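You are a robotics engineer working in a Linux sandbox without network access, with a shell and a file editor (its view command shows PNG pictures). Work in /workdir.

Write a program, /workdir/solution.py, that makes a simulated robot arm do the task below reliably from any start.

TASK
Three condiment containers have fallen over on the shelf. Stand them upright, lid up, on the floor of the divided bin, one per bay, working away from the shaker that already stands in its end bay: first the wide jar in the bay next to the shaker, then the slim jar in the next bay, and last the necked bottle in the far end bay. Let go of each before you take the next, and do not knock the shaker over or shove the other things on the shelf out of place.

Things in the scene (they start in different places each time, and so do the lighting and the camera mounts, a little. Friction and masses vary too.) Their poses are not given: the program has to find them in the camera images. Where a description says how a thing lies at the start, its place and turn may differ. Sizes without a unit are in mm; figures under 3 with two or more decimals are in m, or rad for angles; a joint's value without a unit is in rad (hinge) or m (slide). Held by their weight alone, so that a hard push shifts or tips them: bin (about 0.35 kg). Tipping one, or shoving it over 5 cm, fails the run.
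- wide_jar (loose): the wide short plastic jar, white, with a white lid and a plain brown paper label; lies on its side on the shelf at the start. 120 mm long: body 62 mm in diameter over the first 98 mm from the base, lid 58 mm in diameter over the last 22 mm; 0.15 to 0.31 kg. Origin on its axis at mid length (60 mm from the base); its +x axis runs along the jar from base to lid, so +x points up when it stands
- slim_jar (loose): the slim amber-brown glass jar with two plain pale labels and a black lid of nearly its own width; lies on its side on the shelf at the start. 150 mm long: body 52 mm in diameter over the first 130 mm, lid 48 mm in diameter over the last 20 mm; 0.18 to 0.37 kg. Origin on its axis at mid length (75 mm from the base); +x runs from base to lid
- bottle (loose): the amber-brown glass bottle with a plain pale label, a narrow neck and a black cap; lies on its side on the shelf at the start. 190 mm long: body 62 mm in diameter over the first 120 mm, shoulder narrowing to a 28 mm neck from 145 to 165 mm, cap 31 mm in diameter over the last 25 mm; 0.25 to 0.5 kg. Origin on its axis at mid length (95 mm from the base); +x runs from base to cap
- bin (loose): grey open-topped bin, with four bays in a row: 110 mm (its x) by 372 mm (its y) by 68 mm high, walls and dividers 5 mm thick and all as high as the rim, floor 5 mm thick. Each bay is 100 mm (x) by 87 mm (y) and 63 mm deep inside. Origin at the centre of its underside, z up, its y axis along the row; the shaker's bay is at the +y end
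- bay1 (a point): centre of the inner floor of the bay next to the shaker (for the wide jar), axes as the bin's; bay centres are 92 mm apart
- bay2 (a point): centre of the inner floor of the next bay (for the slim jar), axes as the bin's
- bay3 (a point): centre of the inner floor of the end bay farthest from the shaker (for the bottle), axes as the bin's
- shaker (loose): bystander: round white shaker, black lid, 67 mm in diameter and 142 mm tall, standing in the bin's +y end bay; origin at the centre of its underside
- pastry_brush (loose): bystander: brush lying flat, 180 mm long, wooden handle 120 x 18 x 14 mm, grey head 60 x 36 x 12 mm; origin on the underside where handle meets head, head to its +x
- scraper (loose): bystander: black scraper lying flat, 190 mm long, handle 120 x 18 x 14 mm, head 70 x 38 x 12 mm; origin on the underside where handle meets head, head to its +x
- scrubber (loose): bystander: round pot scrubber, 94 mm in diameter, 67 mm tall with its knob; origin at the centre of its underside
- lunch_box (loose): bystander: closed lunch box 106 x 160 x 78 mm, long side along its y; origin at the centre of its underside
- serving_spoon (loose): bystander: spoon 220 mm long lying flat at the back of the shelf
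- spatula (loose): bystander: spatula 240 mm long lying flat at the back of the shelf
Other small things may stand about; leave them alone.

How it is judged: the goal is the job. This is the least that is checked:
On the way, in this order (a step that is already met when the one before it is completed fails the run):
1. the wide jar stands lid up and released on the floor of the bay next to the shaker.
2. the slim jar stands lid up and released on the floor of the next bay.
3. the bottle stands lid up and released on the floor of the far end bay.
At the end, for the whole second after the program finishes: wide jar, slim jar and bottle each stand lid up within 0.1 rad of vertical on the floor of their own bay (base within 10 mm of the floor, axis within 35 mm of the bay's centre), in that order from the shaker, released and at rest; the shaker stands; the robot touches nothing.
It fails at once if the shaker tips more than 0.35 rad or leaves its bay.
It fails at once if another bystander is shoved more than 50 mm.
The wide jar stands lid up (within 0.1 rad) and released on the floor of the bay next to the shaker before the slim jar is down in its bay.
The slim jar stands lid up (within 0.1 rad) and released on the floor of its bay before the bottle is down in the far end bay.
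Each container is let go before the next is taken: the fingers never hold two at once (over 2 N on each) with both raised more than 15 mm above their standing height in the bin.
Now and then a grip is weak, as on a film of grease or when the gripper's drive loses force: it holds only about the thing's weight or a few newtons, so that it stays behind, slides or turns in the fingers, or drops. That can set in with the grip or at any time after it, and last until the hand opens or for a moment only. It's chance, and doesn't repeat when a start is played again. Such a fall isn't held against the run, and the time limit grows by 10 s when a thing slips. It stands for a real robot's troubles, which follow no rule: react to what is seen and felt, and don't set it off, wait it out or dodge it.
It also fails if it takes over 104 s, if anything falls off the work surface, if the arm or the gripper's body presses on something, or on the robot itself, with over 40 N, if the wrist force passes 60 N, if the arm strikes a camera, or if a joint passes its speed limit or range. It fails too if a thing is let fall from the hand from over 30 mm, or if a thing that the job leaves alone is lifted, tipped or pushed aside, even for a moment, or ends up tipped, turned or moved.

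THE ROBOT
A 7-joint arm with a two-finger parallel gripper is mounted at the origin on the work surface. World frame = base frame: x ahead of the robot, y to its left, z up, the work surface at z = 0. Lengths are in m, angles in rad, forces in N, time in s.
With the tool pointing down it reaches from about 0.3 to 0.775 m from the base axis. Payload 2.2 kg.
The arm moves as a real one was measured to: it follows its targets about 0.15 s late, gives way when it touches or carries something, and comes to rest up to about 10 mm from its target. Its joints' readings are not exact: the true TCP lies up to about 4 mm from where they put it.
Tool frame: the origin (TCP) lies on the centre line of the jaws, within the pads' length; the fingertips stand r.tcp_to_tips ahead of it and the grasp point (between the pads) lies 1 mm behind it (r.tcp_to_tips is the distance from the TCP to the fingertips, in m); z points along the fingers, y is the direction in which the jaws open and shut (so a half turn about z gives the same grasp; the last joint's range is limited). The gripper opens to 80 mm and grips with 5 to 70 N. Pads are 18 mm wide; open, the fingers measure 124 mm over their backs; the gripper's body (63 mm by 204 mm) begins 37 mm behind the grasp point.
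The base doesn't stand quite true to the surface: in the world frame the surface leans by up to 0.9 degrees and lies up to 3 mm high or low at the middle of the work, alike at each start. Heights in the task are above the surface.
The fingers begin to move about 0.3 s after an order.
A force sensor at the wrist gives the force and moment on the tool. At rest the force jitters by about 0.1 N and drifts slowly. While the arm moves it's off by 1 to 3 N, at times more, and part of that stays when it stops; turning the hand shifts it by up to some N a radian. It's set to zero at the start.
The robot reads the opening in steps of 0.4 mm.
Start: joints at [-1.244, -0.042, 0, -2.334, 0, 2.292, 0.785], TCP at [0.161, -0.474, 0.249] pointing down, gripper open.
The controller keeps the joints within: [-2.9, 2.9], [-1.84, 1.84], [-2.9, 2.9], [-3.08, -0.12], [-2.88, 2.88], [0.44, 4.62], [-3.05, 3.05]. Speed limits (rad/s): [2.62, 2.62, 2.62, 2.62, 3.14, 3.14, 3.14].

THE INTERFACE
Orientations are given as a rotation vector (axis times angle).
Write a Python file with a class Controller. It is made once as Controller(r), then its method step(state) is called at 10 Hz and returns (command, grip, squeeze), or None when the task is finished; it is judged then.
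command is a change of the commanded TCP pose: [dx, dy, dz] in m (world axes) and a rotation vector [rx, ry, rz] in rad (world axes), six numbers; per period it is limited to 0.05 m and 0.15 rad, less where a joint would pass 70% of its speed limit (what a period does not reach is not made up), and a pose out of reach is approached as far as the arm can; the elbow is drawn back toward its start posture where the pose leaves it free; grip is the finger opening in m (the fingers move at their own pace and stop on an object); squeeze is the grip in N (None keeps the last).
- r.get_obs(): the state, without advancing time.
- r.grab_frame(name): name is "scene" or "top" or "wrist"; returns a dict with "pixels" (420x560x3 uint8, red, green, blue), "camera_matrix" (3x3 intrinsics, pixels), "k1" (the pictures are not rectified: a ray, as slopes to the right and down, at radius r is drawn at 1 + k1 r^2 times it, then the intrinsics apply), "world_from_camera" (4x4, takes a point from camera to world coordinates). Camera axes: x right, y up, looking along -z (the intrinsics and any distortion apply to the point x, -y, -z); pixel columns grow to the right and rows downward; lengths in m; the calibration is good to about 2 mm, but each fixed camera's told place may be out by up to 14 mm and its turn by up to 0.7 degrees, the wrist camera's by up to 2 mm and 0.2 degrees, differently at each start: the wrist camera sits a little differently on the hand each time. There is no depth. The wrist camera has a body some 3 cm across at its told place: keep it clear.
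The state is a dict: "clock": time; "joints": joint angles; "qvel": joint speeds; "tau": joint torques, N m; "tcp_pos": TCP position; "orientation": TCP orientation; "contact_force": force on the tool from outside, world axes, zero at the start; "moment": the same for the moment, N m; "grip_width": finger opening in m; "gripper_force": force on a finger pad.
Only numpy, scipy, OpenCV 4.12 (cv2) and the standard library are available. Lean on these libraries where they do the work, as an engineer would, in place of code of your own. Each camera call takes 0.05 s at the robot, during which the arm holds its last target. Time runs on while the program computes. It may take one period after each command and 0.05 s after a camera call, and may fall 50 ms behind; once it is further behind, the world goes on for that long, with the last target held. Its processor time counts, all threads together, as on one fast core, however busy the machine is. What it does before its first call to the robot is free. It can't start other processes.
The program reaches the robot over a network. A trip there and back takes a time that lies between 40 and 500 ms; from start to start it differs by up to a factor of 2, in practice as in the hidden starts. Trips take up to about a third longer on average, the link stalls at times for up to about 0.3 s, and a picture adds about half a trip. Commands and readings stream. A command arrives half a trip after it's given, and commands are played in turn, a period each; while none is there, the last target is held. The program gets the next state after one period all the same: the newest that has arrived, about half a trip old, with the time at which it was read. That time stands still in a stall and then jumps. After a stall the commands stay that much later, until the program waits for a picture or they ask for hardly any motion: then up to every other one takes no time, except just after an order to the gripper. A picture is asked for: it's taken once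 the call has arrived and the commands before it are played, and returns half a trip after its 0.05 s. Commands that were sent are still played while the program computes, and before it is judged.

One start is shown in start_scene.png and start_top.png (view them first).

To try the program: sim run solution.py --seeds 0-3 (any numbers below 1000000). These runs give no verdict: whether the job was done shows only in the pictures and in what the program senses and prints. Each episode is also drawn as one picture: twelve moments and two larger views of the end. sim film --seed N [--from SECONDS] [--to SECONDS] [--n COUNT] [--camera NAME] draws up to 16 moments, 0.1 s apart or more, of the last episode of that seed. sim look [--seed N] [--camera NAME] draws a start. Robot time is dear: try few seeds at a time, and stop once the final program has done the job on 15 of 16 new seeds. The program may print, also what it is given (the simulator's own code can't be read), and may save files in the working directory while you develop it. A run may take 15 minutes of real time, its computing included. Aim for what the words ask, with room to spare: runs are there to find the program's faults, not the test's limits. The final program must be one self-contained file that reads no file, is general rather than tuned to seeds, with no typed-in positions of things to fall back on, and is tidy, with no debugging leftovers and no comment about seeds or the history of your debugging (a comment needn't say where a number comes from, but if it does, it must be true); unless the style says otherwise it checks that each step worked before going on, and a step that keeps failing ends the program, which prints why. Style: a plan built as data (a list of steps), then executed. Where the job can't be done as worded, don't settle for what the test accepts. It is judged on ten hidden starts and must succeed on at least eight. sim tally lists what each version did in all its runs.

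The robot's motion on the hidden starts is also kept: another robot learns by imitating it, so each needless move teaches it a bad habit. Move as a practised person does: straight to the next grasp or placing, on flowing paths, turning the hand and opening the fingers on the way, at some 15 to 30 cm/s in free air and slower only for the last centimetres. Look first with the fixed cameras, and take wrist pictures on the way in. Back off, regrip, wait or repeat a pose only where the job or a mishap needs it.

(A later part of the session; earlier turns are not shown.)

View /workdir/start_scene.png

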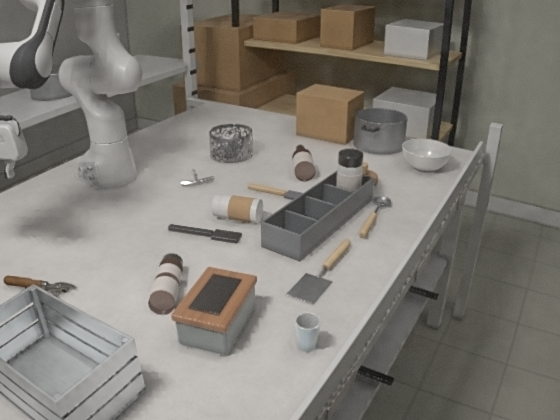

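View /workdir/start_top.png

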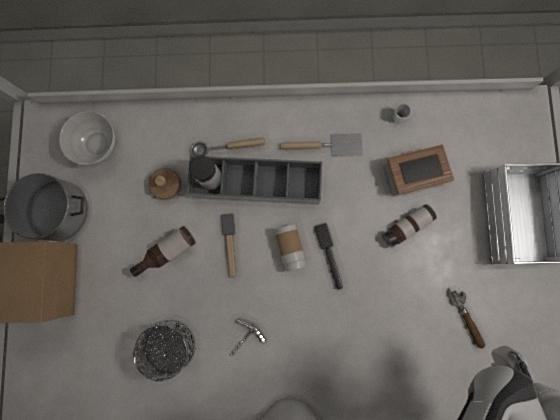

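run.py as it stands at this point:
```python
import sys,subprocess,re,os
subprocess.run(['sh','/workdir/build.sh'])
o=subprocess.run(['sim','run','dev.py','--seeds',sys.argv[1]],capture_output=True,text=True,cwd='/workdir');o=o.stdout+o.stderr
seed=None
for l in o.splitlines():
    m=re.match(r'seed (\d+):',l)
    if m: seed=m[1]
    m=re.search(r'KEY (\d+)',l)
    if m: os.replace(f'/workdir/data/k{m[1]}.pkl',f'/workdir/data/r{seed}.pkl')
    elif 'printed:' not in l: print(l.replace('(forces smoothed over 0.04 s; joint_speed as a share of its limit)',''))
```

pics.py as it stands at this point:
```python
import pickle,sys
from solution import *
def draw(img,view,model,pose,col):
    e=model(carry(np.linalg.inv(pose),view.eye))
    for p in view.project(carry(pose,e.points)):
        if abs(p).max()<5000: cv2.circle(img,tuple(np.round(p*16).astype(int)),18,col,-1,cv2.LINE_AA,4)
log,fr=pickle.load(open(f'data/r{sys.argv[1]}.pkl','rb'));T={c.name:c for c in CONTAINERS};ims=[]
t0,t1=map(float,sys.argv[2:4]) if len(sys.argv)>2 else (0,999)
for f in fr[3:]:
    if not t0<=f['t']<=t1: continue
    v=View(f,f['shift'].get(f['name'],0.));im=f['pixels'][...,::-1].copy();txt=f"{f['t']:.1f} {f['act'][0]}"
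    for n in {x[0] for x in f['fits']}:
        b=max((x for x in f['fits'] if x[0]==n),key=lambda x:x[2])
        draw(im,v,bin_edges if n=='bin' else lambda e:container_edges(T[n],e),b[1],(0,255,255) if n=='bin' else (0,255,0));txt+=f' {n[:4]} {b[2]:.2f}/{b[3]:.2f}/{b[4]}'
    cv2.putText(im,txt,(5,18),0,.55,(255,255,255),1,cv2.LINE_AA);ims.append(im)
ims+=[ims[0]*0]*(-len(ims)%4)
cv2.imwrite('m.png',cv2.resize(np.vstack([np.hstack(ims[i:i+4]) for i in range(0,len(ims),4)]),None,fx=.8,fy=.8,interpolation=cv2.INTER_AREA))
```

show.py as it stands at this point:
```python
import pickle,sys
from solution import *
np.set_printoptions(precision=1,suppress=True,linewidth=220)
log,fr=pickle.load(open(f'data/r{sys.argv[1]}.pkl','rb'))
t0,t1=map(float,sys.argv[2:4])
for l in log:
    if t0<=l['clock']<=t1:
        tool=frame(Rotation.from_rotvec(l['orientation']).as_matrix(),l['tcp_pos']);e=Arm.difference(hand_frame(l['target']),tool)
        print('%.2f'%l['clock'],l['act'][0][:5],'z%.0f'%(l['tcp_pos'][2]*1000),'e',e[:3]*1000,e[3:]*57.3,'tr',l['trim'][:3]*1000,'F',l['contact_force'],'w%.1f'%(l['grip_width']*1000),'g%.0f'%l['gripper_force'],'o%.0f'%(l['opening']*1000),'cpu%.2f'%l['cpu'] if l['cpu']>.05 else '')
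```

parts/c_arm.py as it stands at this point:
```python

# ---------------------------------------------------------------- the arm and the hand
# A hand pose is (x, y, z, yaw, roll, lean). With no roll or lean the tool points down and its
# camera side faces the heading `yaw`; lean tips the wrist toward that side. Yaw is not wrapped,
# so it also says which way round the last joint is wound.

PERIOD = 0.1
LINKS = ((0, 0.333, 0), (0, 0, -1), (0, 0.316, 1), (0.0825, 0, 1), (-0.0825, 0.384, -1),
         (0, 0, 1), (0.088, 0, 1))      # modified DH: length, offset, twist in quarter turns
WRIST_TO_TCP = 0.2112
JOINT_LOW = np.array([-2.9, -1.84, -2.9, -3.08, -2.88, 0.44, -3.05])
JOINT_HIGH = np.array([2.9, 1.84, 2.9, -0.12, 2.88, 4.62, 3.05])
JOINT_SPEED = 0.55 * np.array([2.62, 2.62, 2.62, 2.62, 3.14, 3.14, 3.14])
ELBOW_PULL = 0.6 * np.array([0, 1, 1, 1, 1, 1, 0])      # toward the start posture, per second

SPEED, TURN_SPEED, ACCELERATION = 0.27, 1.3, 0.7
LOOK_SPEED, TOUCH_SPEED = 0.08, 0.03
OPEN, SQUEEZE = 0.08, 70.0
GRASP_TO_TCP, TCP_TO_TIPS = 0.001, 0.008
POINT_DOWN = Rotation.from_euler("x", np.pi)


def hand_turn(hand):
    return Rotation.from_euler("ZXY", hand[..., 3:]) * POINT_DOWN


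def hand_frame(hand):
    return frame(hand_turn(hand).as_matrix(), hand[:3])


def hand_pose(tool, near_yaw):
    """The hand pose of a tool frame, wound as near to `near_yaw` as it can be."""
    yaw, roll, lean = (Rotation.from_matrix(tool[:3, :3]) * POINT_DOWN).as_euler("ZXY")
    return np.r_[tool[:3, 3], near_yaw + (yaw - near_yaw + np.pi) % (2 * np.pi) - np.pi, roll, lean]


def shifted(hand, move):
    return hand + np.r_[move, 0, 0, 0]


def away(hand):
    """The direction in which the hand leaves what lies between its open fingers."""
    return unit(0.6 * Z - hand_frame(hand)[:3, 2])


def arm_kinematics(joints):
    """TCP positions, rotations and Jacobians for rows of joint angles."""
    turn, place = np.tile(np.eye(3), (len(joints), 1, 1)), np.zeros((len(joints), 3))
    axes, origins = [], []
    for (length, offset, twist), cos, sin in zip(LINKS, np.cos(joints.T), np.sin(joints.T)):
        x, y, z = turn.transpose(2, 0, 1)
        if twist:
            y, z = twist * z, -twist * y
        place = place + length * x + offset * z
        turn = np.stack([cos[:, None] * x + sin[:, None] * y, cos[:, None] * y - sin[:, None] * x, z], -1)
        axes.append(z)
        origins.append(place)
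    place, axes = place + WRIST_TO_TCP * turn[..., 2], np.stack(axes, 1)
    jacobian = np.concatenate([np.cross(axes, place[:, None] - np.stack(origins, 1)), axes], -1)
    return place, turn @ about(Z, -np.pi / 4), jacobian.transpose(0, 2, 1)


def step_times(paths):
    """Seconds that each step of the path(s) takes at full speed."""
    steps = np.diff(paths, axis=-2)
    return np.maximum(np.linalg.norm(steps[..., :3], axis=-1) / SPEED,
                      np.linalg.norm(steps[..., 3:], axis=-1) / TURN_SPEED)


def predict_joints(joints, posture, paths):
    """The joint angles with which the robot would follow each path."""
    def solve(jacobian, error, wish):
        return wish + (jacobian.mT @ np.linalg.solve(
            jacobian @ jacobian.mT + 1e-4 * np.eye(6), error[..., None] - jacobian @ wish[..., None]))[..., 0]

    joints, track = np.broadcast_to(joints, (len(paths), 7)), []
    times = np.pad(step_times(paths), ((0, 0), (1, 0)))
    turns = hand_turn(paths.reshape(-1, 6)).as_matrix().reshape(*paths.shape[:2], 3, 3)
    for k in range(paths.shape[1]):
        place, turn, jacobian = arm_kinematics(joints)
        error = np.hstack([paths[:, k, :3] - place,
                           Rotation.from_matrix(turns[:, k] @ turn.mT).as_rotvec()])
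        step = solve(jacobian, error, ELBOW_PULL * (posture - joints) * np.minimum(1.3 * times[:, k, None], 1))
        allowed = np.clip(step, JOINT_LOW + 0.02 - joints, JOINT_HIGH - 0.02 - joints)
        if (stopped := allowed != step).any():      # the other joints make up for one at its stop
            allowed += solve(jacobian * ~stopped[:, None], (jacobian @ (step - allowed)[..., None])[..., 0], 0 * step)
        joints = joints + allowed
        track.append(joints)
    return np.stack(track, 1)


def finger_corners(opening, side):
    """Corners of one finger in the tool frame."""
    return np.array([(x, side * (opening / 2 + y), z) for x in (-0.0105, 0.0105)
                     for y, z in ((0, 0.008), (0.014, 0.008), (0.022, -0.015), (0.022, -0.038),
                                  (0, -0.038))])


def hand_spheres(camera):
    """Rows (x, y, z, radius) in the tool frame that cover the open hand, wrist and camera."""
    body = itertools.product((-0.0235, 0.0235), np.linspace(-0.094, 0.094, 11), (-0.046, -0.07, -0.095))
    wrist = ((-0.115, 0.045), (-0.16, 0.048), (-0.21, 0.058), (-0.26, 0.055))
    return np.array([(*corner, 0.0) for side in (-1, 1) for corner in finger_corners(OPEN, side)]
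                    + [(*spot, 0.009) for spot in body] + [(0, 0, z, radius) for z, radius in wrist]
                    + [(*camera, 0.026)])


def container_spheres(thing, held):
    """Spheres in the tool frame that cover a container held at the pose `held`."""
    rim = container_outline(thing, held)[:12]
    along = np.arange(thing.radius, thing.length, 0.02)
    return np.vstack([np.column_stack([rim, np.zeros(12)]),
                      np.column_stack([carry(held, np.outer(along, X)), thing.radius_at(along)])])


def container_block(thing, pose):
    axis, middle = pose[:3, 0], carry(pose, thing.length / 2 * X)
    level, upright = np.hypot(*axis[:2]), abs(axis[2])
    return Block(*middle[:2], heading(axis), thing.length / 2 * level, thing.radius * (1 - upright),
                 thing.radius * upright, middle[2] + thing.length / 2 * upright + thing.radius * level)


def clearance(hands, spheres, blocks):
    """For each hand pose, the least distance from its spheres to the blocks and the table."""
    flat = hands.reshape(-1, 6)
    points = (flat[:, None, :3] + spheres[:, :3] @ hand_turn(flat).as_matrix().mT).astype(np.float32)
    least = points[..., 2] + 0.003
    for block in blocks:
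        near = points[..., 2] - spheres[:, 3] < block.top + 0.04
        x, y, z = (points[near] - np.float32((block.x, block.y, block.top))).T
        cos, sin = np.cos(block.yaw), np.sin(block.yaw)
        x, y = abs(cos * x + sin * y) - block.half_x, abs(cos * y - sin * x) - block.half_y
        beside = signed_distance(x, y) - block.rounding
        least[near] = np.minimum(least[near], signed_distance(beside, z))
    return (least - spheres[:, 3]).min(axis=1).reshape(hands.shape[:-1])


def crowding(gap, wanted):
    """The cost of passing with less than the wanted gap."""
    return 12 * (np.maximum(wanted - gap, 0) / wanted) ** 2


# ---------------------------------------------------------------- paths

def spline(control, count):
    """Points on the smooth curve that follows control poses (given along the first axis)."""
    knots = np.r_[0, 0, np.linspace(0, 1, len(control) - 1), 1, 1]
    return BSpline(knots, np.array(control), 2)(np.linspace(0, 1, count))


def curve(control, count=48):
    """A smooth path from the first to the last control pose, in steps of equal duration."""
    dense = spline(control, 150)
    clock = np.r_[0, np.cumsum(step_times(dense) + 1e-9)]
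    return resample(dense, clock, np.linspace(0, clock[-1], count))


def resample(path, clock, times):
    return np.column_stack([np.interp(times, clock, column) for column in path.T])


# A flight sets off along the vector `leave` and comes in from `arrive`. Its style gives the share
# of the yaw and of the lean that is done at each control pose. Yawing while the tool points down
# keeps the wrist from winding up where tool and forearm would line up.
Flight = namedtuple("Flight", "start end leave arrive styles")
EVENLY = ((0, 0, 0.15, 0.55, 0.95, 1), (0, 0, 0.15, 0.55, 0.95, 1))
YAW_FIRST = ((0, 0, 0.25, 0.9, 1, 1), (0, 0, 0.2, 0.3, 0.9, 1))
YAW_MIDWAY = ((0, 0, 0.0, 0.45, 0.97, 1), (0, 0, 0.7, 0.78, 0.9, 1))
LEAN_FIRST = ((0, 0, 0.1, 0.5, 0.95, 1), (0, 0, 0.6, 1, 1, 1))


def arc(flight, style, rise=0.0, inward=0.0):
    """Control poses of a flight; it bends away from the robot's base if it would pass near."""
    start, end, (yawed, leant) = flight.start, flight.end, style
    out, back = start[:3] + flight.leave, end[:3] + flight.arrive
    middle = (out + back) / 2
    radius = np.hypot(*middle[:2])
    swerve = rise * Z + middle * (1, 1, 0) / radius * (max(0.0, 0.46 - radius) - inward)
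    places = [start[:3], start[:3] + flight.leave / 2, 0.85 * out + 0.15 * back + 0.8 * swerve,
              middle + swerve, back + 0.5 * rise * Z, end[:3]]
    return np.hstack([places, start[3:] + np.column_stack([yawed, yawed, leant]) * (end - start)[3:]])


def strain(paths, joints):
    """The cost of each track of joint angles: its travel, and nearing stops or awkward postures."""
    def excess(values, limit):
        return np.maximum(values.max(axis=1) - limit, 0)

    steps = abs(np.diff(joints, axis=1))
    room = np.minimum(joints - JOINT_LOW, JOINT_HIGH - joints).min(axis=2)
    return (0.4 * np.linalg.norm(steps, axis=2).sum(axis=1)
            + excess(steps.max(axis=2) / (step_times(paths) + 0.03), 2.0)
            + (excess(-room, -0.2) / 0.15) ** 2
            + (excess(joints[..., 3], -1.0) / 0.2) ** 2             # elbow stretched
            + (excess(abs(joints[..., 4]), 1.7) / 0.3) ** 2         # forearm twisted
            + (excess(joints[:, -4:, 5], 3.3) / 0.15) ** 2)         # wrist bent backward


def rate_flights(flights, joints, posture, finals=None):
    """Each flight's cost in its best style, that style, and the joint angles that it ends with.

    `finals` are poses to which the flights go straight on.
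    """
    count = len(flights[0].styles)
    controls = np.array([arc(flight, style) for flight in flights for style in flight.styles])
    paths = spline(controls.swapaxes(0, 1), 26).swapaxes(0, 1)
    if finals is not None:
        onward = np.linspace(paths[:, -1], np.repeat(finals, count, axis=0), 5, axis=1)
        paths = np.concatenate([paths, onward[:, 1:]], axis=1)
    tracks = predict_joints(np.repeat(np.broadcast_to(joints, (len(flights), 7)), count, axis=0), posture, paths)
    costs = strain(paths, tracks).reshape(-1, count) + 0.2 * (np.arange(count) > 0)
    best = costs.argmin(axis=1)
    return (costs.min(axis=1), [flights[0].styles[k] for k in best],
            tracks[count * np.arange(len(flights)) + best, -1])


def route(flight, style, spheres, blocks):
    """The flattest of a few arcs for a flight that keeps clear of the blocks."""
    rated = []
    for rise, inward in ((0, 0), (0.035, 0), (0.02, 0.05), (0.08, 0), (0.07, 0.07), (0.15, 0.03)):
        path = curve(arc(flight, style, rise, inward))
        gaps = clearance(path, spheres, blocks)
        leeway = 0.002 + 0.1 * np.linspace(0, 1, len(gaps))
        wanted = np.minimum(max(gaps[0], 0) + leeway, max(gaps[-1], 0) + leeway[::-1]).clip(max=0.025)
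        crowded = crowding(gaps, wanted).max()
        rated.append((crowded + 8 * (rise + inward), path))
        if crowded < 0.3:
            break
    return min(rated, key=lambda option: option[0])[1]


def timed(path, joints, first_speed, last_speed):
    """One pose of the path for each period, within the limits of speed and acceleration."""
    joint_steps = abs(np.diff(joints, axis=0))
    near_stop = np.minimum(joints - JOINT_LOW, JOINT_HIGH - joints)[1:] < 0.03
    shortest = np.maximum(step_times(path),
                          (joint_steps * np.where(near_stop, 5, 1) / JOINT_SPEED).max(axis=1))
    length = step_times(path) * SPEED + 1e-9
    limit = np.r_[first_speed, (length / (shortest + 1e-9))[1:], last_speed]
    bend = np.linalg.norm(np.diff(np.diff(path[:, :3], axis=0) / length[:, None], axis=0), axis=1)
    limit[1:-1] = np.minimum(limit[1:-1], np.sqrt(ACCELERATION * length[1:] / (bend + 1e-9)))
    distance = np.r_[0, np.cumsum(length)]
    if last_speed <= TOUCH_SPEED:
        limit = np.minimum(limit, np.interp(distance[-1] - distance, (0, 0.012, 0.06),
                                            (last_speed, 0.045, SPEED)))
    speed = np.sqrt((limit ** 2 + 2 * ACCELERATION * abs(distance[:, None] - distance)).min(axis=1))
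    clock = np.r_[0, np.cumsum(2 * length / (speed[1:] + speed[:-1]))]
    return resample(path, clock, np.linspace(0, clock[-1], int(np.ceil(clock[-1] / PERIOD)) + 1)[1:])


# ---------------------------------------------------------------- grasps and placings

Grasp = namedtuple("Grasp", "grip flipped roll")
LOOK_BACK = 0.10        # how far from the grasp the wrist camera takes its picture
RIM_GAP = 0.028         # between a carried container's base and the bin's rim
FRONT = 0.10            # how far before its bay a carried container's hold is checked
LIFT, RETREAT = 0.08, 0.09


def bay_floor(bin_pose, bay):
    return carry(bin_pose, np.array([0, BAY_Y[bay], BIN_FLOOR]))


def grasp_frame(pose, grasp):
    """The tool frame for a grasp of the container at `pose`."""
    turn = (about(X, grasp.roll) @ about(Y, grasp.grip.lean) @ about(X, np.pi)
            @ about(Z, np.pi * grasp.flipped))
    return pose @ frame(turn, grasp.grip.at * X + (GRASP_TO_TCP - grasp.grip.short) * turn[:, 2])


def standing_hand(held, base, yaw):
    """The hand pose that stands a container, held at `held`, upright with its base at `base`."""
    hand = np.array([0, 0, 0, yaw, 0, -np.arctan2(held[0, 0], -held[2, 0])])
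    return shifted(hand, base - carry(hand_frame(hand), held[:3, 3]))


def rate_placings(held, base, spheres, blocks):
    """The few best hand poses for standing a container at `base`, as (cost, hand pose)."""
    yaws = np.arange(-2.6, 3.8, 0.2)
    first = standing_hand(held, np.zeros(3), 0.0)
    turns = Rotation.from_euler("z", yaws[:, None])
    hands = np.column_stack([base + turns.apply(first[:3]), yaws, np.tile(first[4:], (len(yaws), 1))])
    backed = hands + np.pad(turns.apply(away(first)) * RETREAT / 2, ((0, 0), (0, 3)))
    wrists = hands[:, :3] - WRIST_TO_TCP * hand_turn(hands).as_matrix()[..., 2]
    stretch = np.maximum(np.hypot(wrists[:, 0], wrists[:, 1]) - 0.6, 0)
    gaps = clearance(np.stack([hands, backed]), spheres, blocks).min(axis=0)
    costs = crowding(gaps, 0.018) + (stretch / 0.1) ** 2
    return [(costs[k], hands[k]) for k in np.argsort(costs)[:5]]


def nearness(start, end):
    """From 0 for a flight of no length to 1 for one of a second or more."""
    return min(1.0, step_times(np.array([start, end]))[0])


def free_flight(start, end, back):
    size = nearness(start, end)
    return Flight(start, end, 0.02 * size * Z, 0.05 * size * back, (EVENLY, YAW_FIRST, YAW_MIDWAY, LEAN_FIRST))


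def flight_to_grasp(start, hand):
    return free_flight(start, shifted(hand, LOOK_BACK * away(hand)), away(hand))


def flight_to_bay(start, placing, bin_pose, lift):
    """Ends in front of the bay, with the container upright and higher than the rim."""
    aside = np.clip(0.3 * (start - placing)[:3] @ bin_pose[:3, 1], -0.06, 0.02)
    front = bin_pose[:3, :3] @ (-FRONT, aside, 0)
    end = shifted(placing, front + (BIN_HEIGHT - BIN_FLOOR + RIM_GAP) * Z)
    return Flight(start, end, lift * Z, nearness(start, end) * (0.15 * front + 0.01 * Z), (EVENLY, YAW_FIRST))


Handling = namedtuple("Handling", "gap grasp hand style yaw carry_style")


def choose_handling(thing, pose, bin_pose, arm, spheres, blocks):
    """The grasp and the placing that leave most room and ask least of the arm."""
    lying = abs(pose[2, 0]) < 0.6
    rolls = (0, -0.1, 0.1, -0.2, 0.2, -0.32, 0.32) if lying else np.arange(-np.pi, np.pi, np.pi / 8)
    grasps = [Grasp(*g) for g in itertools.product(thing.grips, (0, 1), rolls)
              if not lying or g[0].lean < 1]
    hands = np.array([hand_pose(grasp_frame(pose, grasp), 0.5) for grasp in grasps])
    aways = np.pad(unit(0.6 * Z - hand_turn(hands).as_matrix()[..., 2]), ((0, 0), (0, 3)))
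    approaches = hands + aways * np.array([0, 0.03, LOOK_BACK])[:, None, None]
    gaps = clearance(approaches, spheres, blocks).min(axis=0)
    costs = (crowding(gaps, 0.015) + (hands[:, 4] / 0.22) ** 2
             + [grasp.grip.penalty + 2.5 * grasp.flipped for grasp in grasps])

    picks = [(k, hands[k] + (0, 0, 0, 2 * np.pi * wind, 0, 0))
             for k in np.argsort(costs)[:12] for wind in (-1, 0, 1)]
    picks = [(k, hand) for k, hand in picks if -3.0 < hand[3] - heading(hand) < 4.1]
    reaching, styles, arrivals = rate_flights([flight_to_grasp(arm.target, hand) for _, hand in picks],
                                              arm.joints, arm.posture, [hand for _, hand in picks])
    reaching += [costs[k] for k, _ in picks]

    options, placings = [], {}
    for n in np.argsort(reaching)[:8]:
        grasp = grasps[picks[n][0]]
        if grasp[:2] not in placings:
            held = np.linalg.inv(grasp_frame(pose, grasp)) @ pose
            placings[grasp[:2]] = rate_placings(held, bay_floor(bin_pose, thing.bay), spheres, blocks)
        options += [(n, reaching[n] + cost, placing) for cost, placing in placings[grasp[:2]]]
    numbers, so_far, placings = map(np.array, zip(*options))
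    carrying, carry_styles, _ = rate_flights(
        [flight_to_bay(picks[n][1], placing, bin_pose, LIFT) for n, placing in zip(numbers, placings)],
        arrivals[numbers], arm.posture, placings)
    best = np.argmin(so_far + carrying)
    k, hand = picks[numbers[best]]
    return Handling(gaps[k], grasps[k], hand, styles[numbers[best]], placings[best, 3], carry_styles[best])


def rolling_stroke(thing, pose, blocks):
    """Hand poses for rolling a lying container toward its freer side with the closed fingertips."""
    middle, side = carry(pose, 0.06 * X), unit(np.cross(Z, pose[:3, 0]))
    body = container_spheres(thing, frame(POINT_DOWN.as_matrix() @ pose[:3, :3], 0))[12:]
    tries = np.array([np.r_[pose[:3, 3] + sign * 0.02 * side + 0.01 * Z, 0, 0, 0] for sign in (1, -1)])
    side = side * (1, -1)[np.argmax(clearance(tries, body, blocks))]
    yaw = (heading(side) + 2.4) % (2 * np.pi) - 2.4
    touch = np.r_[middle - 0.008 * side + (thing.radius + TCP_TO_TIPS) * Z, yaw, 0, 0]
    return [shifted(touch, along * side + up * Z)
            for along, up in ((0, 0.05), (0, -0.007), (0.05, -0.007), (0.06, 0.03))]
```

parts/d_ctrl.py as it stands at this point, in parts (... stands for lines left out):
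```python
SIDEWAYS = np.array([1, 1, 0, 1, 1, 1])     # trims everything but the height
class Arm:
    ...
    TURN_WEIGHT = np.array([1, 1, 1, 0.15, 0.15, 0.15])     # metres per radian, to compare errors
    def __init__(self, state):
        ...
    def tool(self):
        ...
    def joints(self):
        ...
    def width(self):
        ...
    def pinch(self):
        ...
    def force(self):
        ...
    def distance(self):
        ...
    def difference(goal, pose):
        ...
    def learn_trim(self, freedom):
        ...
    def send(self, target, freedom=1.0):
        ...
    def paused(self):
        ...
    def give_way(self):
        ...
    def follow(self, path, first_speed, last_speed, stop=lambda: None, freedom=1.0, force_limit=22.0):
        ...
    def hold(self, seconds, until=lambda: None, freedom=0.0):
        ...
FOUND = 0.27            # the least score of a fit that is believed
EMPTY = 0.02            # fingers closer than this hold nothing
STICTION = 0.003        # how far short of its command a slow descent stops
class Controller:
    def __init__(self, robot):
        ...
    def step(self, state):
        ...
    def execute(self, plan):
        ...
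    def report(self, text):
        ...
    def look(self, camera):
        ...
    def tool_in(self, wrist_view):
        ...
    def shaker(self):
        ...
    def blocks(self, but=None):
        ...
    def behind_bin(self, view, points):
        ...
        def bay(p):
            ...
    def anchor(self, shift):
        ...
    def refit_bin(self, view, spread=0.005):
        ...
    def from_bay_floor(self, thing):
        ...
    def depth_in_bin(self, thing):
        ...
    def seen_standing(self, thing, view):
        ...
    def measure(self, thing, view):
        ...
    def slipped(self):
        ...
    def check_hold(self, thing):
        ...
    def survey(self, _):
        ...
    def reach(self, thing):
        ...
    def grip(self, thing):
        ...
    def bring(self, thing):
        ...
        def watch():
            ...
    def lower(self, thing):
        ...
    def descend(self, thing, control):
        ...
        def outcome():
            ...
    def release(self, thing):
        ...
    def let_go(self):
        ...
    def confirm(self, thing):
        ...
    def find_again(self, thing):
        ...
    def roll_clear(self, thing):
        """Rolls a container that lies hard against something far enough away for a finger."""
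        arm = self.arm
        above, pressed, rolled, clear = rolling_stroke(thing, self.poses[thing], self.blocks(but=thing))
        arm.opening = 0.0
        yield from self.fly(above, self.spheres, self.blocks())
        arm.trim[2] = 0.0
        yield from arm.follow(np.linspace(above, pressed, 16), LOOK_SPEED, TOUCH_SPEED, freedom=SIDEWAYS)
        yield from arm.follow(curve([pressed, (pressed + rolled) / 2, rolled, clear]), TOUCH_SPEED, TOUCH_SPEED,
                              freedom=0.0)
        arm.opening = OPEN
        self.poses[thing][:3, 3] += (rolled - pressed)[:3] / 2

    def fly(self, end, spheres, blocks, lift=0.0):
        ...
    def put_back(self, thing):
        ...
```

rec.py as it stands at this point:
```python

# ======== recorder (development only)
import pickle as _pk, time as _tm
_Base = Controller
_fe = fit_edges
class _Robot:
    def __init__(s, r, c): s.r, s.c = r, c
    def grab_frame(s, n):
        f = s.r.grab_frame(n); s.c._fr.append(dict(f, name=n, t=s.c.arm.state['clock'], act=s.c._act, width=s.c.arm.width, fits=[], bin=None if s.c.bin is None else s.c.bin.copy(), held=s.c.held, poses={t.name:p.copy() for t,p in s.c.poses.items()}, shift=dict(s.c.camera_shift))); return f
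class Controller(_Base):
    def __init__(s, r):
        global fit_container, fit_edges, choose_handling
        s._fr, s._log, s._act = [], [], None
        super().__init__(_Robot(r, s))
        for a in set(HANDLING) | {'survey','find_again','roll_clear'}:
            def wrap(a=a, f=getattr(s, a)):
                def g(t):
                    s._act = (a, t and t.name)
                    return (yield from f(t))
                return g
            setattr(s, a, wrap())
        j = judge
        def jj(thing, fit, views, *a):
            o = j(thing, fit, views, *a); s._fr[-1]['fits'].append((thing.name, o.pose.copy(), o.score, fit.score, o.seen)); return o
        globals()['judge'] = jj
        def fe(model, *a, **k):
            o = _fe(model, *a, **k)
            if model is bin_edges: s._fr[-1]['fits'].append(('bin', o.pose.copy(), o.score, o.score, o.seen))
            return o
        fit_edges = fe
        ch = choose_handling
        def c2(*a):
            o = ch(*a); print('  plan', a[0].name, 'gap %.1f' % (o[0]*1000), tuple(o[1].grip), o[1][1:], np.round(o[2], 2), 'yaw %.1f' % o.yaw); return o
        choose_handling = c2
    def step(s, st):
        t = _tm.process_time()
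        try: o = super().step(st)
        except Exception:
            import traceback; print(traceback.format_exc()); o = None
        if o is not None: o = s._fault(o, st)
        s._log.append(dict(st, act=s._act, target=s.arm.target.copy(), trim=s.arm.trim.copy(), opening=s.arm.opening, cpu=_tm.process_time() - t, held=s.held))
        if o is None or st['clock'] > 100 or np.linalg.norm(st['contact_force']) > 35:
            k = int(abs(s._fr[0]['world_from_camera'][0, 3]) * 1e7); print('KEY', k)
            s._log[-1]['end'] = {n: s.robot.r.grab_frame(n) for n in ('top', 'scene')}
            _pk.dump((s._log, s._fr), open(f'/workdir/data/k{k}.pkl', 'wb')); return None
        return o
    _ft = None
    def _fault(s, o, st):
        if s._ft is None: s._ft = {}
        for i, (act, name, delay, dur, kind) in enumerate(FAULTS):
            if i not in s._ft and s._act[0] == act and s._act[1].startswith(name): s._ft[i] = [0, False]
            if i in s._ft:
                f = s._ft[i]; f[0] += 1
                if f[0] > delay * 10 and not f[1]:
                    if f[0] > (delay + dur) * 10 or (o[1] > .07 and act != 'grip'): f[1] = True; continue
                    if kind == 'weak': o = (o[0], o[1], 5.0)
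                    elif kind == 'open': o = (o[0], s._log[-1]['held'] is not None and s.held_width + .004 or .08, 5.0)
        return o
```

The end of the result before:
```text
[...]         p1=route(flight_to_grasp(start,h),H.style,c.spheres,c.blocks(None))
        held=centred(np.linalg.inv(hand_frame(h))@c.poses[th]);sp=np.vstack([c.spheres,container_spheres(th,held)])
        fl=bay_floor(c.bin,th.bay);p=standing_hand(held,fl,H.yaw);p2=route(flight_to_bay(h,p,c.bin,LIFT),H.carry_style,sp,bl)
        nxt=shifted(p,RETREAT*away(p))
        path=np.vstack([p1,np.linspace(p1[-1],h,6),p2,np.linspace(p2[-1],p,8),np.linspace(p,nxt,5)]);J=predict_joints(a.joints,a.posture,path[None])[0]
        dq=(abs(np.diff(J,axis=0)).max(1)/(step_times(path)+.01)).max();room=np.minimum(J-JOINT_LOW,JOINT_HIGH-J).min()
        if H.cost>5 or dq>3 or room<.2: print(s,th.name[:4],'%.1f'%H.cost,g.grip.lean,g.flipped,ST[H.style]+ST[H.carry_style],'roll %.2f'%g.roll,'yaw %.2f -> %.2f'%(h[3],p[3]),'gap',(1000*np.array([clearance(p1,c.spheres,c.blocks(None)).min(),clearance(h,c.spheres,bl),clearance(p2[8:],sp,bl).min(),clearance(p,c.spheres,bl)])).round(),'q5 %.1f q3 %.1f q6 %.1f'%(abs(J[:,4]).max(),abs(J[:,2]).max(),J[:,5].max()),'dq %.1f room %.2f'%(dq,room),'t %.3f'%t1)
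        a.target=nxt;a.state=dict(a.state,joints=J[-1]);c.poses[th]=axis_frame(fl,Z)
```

```bash
cd /workdir && python3 - <<'E'
def sub(p,pairs):
    s=open(p).read()
    for a,b in pairs:
        assert s.count(a)==1,(p,a,s.count(a)); s=s.replace(a,b)
    open(p,'w').write(s)
sub('parts/c_arm.py',[('GRASP_TO_TCP, TCP_TO_TIPS = 0.001, 0.008','GRASP_TO_TCP = 0.001'),('def rolling_stroke(thing, pose, blocks):','def rolling_stroke(thing, pose, blocks, tcp_to_tips):'),('TCP_TO_TIPS','tcp_to_tips')])
sub('parts/d_ctrl.py',[('rolling_stroke(thing, self.poses[thing], self.blocks(but=thing))','rolling_stroke(thing, self.poses[thing], self.blocks(but=thing),\n                                                       self.robot.tcp_to_tips)')])
sub('rec.py',[("s.r, s.c = r, c","s.r, s.c, s.tcp_to_tips = r, c, r.tcp_to_tips")])
E
cat > fault.py <<'E'
FAULTS=[('bring','wide',1.6,0.4,'open')]
E
python3 run.py 33
```

```text
seed 33: ran (62.24 s, 1.33 s of it while the program computed)
  peaks : {'wrist_N': 17.2, 'joint_speed': 0.56}
      plan wide jar gap 6.0 (0.35, 0.091, 0.003, 0.0) (0, 0.32) [0.4  0.34 0.03 3.01 0.32 0.35] yaw 1.2
    10.4 s: bring failed: the wide jar slipped out of the fingers
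      plan wide jar gap -15.9 (0.35, 0.091, 0.003, 0.0) (0, 0.32) [ 0.57 -0.08  0.03 -1.62  0.32  0.35] yaw 1.2
    19.1 s: reach failed: there is no room for a finger beside the wide jar
      plan wide jar gap 0.2 (0.35, 0.091, 0.003, 0.0) (0, 0.32) [ 0.55 -0.08  0.03 -1.51  0.32  0.34] yaw 1.2
      plan wide jar gap 12.4 (0.35, 0.091, 0.003, 0.0) (0, 0.2) [ 0.51 -0.08  0.03 -1.53  0.2   0.34] yaw 1.2
      plan slim jar gap 14.8 (0.17, 0.113, 0.001, 1.5) (0, -0.1) [ 0.42 -0.01  0.03  2.9  -0.1   0.17] yaw 1.0
      plan slim jar gap 15.5 (0.35, 0.116, 0.002, 0.0) (0, 0.1) [ 0.35 -0.07  0.03  2.18  0.1   0.35] yaw 0.8
      plan bottle gap 24.2 (0.35, 0.106, 0.002, 0.0) (0, 0) [ 0.46 -0.34  0.03  1.72 -0.    0.35] yaw 0.8
    60.1 s: all three containers stand in their bays
seed 33 drawn, picture: /workdir/pics/film_46_33.png
1 run
```

```bash
cd /workdir && sim film --seed 33 --from 10 --to 32 --n 16 --camera scene; python3 pics.py 33 9 48; python3 show.py 33 19 26 | cut -c1-150
```

View /workdir/m.png

```text
picture: /workdir/pics/part_2_33.png
19.07 roll_ z175 e [ 39.2  24.  -41.2] [ 1.5 -1.5  0.9] tr [ 0.7 -1.8  1.4] F [ 0.9  0.4 -0.5] w80.1 g0 o0 cpu0.11
19.42 roll_ z129 e [9.3 0.5 8.5] [-0.6 -0.8  6.4] tr [ 3.7 -2.   1.3] F [-0.4  0.2 -2.1] w80.1 g0 o0 
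19.55 roll_ z128 e [ 6.7  2.9 12.4] [-1.1 -0.2 12.1] tr [ 4.5 -1.7  1.8] F [-1.2  0.1 -0.1] w80.1 g0 o0 
19.64 roll_ z130 e [ 5.4  4.9 12.5] [-1.5  0.5 18.7] tr [ 4.3 -1.3  1.5] F [-0.3  0.1  0.4] w80.1 g0 o0 
19.73 roll_ z132 e [ 3.3  7.2 11. ] [-1.9  1.5 25. ] tr [ 3.1 -0.6  1. ] F [-0.5 -1.  -0.1] w80.1 g0 o0 
19.85 roll_ z137 e [-0.3  6.4  7.1] [-2.2  2.3 28.8] tr [ 1.7 -0.8  1. ] F [-0.3 -1.2 -0.6] w76.7 g0 o0 
19.94 roll_ z141 e [-1.8  4.9  3.5] [-2.6  2.5 31.4] tr [ 1.  -1.2  0.8] F [-1.2 -0.   0.9] w68.4 g0 o0 
20.05 roll_ z145 e [-1.   3.6 -0.6] [-2.7  2.2 31.8] tr [ 0.9 -1.5  0.5] F [-0.2  0.   0.2] w57.8 g0 o0 
20.15 roll_ z148 e [ 1.6  3.1 -3.8] [-2.8  1.7 32.1] tr [ 0.9 -1.6  0.3] F [ 0.2 -0.4  1. ] w47.6 g0 o0 
20.25 roll_ z150 e [ 3.8  3.  -5.7] [-2.7  1.2 32.2] tr [ 0.9 -1.7  0.1] F [-0.7  0.1  0.7] w37.8 g0 o0 
20.35 roll_ z150 e [ 4.8  3.5 -5.9] [-2.8  0.8 32.8] tr [ 1.  -1.8 -0.1] F [ 0.2 -1.6 -0.6] w27.6 g0 o0 
20.44 roll_ z149 e [ 5.8  4.7 -5.2] [-2.9  0.4 33.8] tr [ 1.1 -1.8 -0.3] F [ 1.1 -1.4 -0. ] w18.5 g0 o0 
20.54 roll_ z148 e [ 6.3  6.5 -4.6] [-2.9  0.  34.1] tr [ 1.2 -1.8 -0.4] F [-0.3 -1.3 -0.4] w8.7 g0 o0 
20.64 roll_ z147 e [ 6.   6.9 -4.3] [-2.8 -0.3 34.2] tr [ 1.2 -1.8 -0.5] F [-1.1 -0.9 -0. ] w1.1 g0 o0 
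20.75 roll_ z147 e [ 5.4  6.  -4. ] [-2.6 -0.6 33.6] tr [ 1.3 -1.8 -0.5] F [-0.5 -1.9  0.4] w0.4 g0 o0 
20.83 roll_ z146 e [ 5.2  5.7 -4. ] [-2.6 -0.9 34.8] tr [ 1.3 -1.8 -0.6] F [-0.6 -0.7 -0. ] w0.4 g0 o0 
20.95 roll_ z145 e [ 4.8  5.2 -3.6] [-2.3 -1.  33.6] tr [ 1.4 -1.8 -0.6] F [-1.1 -1.3 -0.5] w0.4 g0 o0 
21.04 roll_ z144 e [ 4.7  5.4 -3.4] [-2.1 -1.3 34.2] tr [ 1.4 -1.9 -0.7] F [ 0.1  0.1 -1.4] w0.4 g0 o0 
21.15 roll_ z144 e [ 4.5  5.4 -3. ] [-1.8 -1.4 33.7] tr [ 1.4 -1.9 -0.7] F [-0.7 -0.9  0.2] w0.4 g0 o0 
21.25 roll_ z143 e [ 4.3  5.6 -2.8] [-1.5 -1.6 33.7] tr [ 1.4 -1.9 -0.7] F [ 0.5 -0.7 -0.4] w0.4 g0 o0 
21.33 roll_ z142 e [ 4.4  5.9 -2.7] [-1.3 -1.8 34.9] tr [ 1.4 -1.9 -0.7] F [ 0.4 -1.1 -0.1] w0.4 g0 o0 
21.45 roll_ z142 e [ 4.8  5.9 -2.6] [-0.9 -2.  33.7] tr [ 1.4 -2.  -0.7] F [ 1.3 -1.2  0.6] w0.4 g0 o0 
21.55 roll_ z141 e [ 5.4  6.2 -3. ] [-0.5 -2.4 33.7] tr [ 1.5 -2.  -0.7] F [ 2.  -1.3 -0.5] w0.4 g0 o0 
21.62 roll_ z141 e [ 6.1  7.  -3.5] [-0.1 -3.  36.1] tr [ 1.5 -2.  -0.7] F [ 1.2 -0.9  0.3] w0.4 g0 o0 
21.74 roll_ z141 e [ 6.   7.3 -4.1] [ 0.4 -3.5 34.4] tr [ 1.6 -2.  -0.8] F [ 0.8 -1.4  0.3] w0.4 g0 o0 
21.85 roll_ z140 e [ 4.8  7.8 -3.9] [ 0.8 -3.7 33.8] tr [ 1.5 -2.  -0.8] F [-0.  -0.  -0.2] w0.4 g0 o0 
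21.95 roll_ z138 e [ 3.8  8.2 -2.5] [ 1.1 -3.7 33.9] tr [ 1.5 -2.  -0.8] F [-0.5 -1.5  0.6] w0.4 g0 o0 
22.05 roll_ z136 e [ 2.9  8.5 -0.6] [ 1.4 -3.6 34. ] tr [ 1.4 -2.  -0.7] F [-0.1 -0.1  0.7] w0.4 g0 o0 
22.14 roll_ z133 e [2.1 8.9 1.1] [ 1.6 -3.4 34.6] tr [ 1.3 -1.9 -0.6] F [ 1.  -1.5  0.4] w0.4 g0 o0 
22.25 roll_ z131 e [1.1 9.2 2.5] [ 1.8 -3.1 34. ] tr [ 1.2 -1.9 -0.4] F [ 0.6 -0.3 -1.5] w0.4 g0 o0 
22.35 roll_ z130 e [0.7 9.4 2.7] [ 2.  -2.8 34.1] tr [ 1.  -1.9 -0.1] F [ 1.3 -1.6 -0.1] w0.4 g0 o0 
22.44 roll_ z130 e [0.8 9.4 2. ] [ 2.3 -2.5 34.7] tr [ 0.8 -1.8  0.1] F [ 0.9 -1.3 -0.3] w0.4 g0 o0 
22.55 roll_ z130 e [0.9 8.8 1.2] [ 2.5 -2.  34. ] tr [ 0.7 -1.8  0.2] F [ 0.5 -0.7 -0.1] w0.4 g0 o0 
22.66 roll_ z130 e [1.1 8.  0.5] [ 2.7 -1.6 33.4] tr [ 0.5 -1.8  0.4] F [-0.9  0.   0.2] w0.4 g0 o0 
22.75 roll_ z129 e [ 1.4  7.8 -0.4] [ 2.9 -1.2 34. ] tr [ 0.4 -1.8  0.5] F [ 0.4 -0.5  0.7] w0.4 g0 o0 
22.85 roll_ z128 e [ 1.7  8.1 -1.2] [ 3.  -0.8 33.9] tr [ 0.3 -1.8  0.7] F [-0.  -0.7  0.1] w0.4 g0 o0 
22.95 roll_ z128 e [ 1.9  8.5 -2.5] [ 3.2 -0.3 33.8] tr [ 0.2 -1.7  0.8] F [ 1.4 -0.2 -0.4] w0.4 g0 o0 
23.05 roll_ z127 e [ 2.2  8.6 -4.4] [ 3.3  0.2 32.9] tr [ 0.2 -1.6  0.9] F [ 1.5  0.1 -0.1] w0.4 g0 o0 
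23.16 roll_ z127 e [ 2.5  8.2 -6.5] [ 3.3  0.4 29.4] tr [ 0.2 -1.5  1. ] F [0.  0.7 0.3] w0.4 g0 o0 
23.25 roll_ z128 e [ 3.   7.6 -8.6] [ 3.2  0.5 26.2] tr [ 0.2 -1.4  1. ] F [ 0.3 -1.2 -1.2] w0.4 g0 o0 
23.35 roll_ z128 e [  3.6   6.6 -19.2] [ 2.8  0.2 18.9] tr [ 0.3 -1.2  0. ] F [ 0.6 -1.3  0.8] w0.4 g0 o0 
23.45 roll_ z127 e [  4.    5.7 -33. ] [ 2.3 -0.1 12.4] tr [ 0.5 -1.   0. ] F [ 0.3 -0.3 -0.2] w0.4 g0 o0 
23.55 roll_ z125 e [  4.8   5.  -41.2] [ 1.9 -0.4  7.1] tr [ 1.1 -0.5  0. ] F [ 0.5  0.2 -0.2] w0.4 g0 o0 
23.65 roll_ z121 e [  5.7   4.2 -44.5] [ 1.5 -0.8  3.4] tr [2.3 0.3 0. ] F [ 0.1 -0.2  0.3] w0.4 g0 o0 
23.75 roll_ z113 e [  6.3   2.9 -41.1] [ 1.  -0.9  1.8] tr [3.6 0.7 0. ] F [ 1.1  0.2 -0.5] w0.4 g0 o0 
23.84 roll_ z101 e [  6.9   2.6 -32.5] [ 0.5 -1.   1.3] tr [4.7 0.9 0. ] F [ 0.6 -0.9 -0.6] w0.4 g0 o0 
23.95 roll_ z85 e [  7.5   2.3 -20.5] [-0.  -0.9  1. ] tr [5.7 1.1 0. ] F [-0.8 -1.3 -2. ] w0.4 g0 o0 
24.05 roll_ z76 e [  6.7   1.6 -14.1] [-0.3 -0.6  0.8] tr [6.7 1.4 0. ] F [ 1.   0.5 -1.5] w0.4 g0 o0 
24.14 roll_ z72 e [ -1.    0.5 -10.3] [-0.3 -0.3  0.4] tr [6.7 1.4 0. ] F [ 0.2 -0.9  1.8] w0.4 g1 o0 
24.23 roll_ z72 e [-15.2  -0.3 -10.3] [-0.3 -0.1  0.2] tr [6.7 1.4 0. ] F [ 0.8 -0.8  0.5] w0.4 g0 o0 
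24.35 roll_ z72 e [-31.2  -1.2 -10.1] [-0.1  0.1  0. ] tr [6.7 1.4 0. ] F [-0.3 -0.7  5.6] w0.4 g3 o0 
24.45 roll_ z72 e [-41.1  -1.7  -9. ] [ 0.1  0.3 -0. ] tr [6.7 1.4 0. ] F [ 0.1 -0.5 10.8] w0.4 g5 o0 
24.55 roll_ z72 e [-49.1  -2.1  -1.8] [ 0.   0.6 -0. ] tr [6.7 1.4 0. ] F [ 1.8 -0.2 14.3] w0.4 g7 o0 
24.65 roll_ z72 e [-50.   -2.2   7.2] [-0.1  0.7 -0.1] tr [6.7 1.4 0. ] F [ 2.7  0.7 16.6] w0.4 g9 o0 
24.75 roll_ z72 e [-41.9  -1.8  13.3] [-0.1  0.7 -0.1] tr [6.7 1.4 0. ] F [ 1.1  0.1 14.2] w0.4 g8 o0 
24.85 roll_ z72 e [-31.4  -1.3  17.3] [-0.1  0.5 -0.1] tr [6.7 1.4 0. ] F [ 1.5 -0.2  8.4] w0.4 g5 o0 
24.93 roll_ z72 e [-24.1  -1.   20.8] [-0.2  0.2 -0.1] tr [6.7 1.4 0. ] F [0.4 0.3 3. ] w0.4 g2 o0 
25.04 roll_ z73 e [-15.5  -0.3  22.7] [-0.3 -0.3 -0.1] tr [6.7 1.4 0. ] F [-0.3 -0.4 -0.8] w0.4 g0 o0 
25.14 roll_ z78 e [-13.6   0.3  20.8] [-0.4 -0.1 -0.1] tr [6.7 1.4 0. ] F [ 0.9 -0.4 -0.7] w0.4 g0 o0 
25.25 reach z84 e [-13.   -0.5  21.1] [-0.6  0.1 -3.6] tr [ 4.1  1.6 -0.9] F [ 0.8 -1.   0.1] w0.4 g0 o80 cpu0.11
25.34 reach z89 e [-12.1  -1.9  22.5] [-0.9  0.  -8.3] tr [ 2.1  1.6 -1.6] F [ 0.5 -0.2 -0.5] w0.4 g0 o80 
25.45 reach z92 e [-10.9  -3.5  23.4] [ -1.3  -0.2 -14.8] tr [ 0.9  1.6 -2. ] F [ 0.9 -0.3 -0.2] w0.4 g0 o80 
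25.55 reach z95 e [-10.   -4.9  24.3] [ -1.9  -0.4 -21.7] tr [ 0.1  1.7 -2.3] F [ 0.9 -0.  -1.5] w0.4 g0 o80 
25.65 reach z98 e [-8.8 -5.  23.4] [ -2.4  -0.5 -27.1] tr [-0.4  2.2 -2.4] F [-0.2 -0.6 -1.6] w0.4 g0 o80 
25.75 reach z103 e [-7.5 -5.  20.9] [ -2.7  -0.5 -30.6] tr [-1.3  2.7 -1.2] F [ 1.1  0.6 -0.8] w2.6 g0 o80 
25.84 reach z108 e [-6.2 -5.4 18.7] [ -2.9  -0.3 -32.9] tr [-1.7  2.9 -0.7] F [ 1.4 -0.7  1.5] w10.6 g0 o80 
25.93 reach z111 e [-5.1 -6.1 17. ] [ -3.1  -0.1 -34.4] tr [-1.9  3.  -0.5] F [0.4 0.4 0.4] w19.7 g0 o80
```

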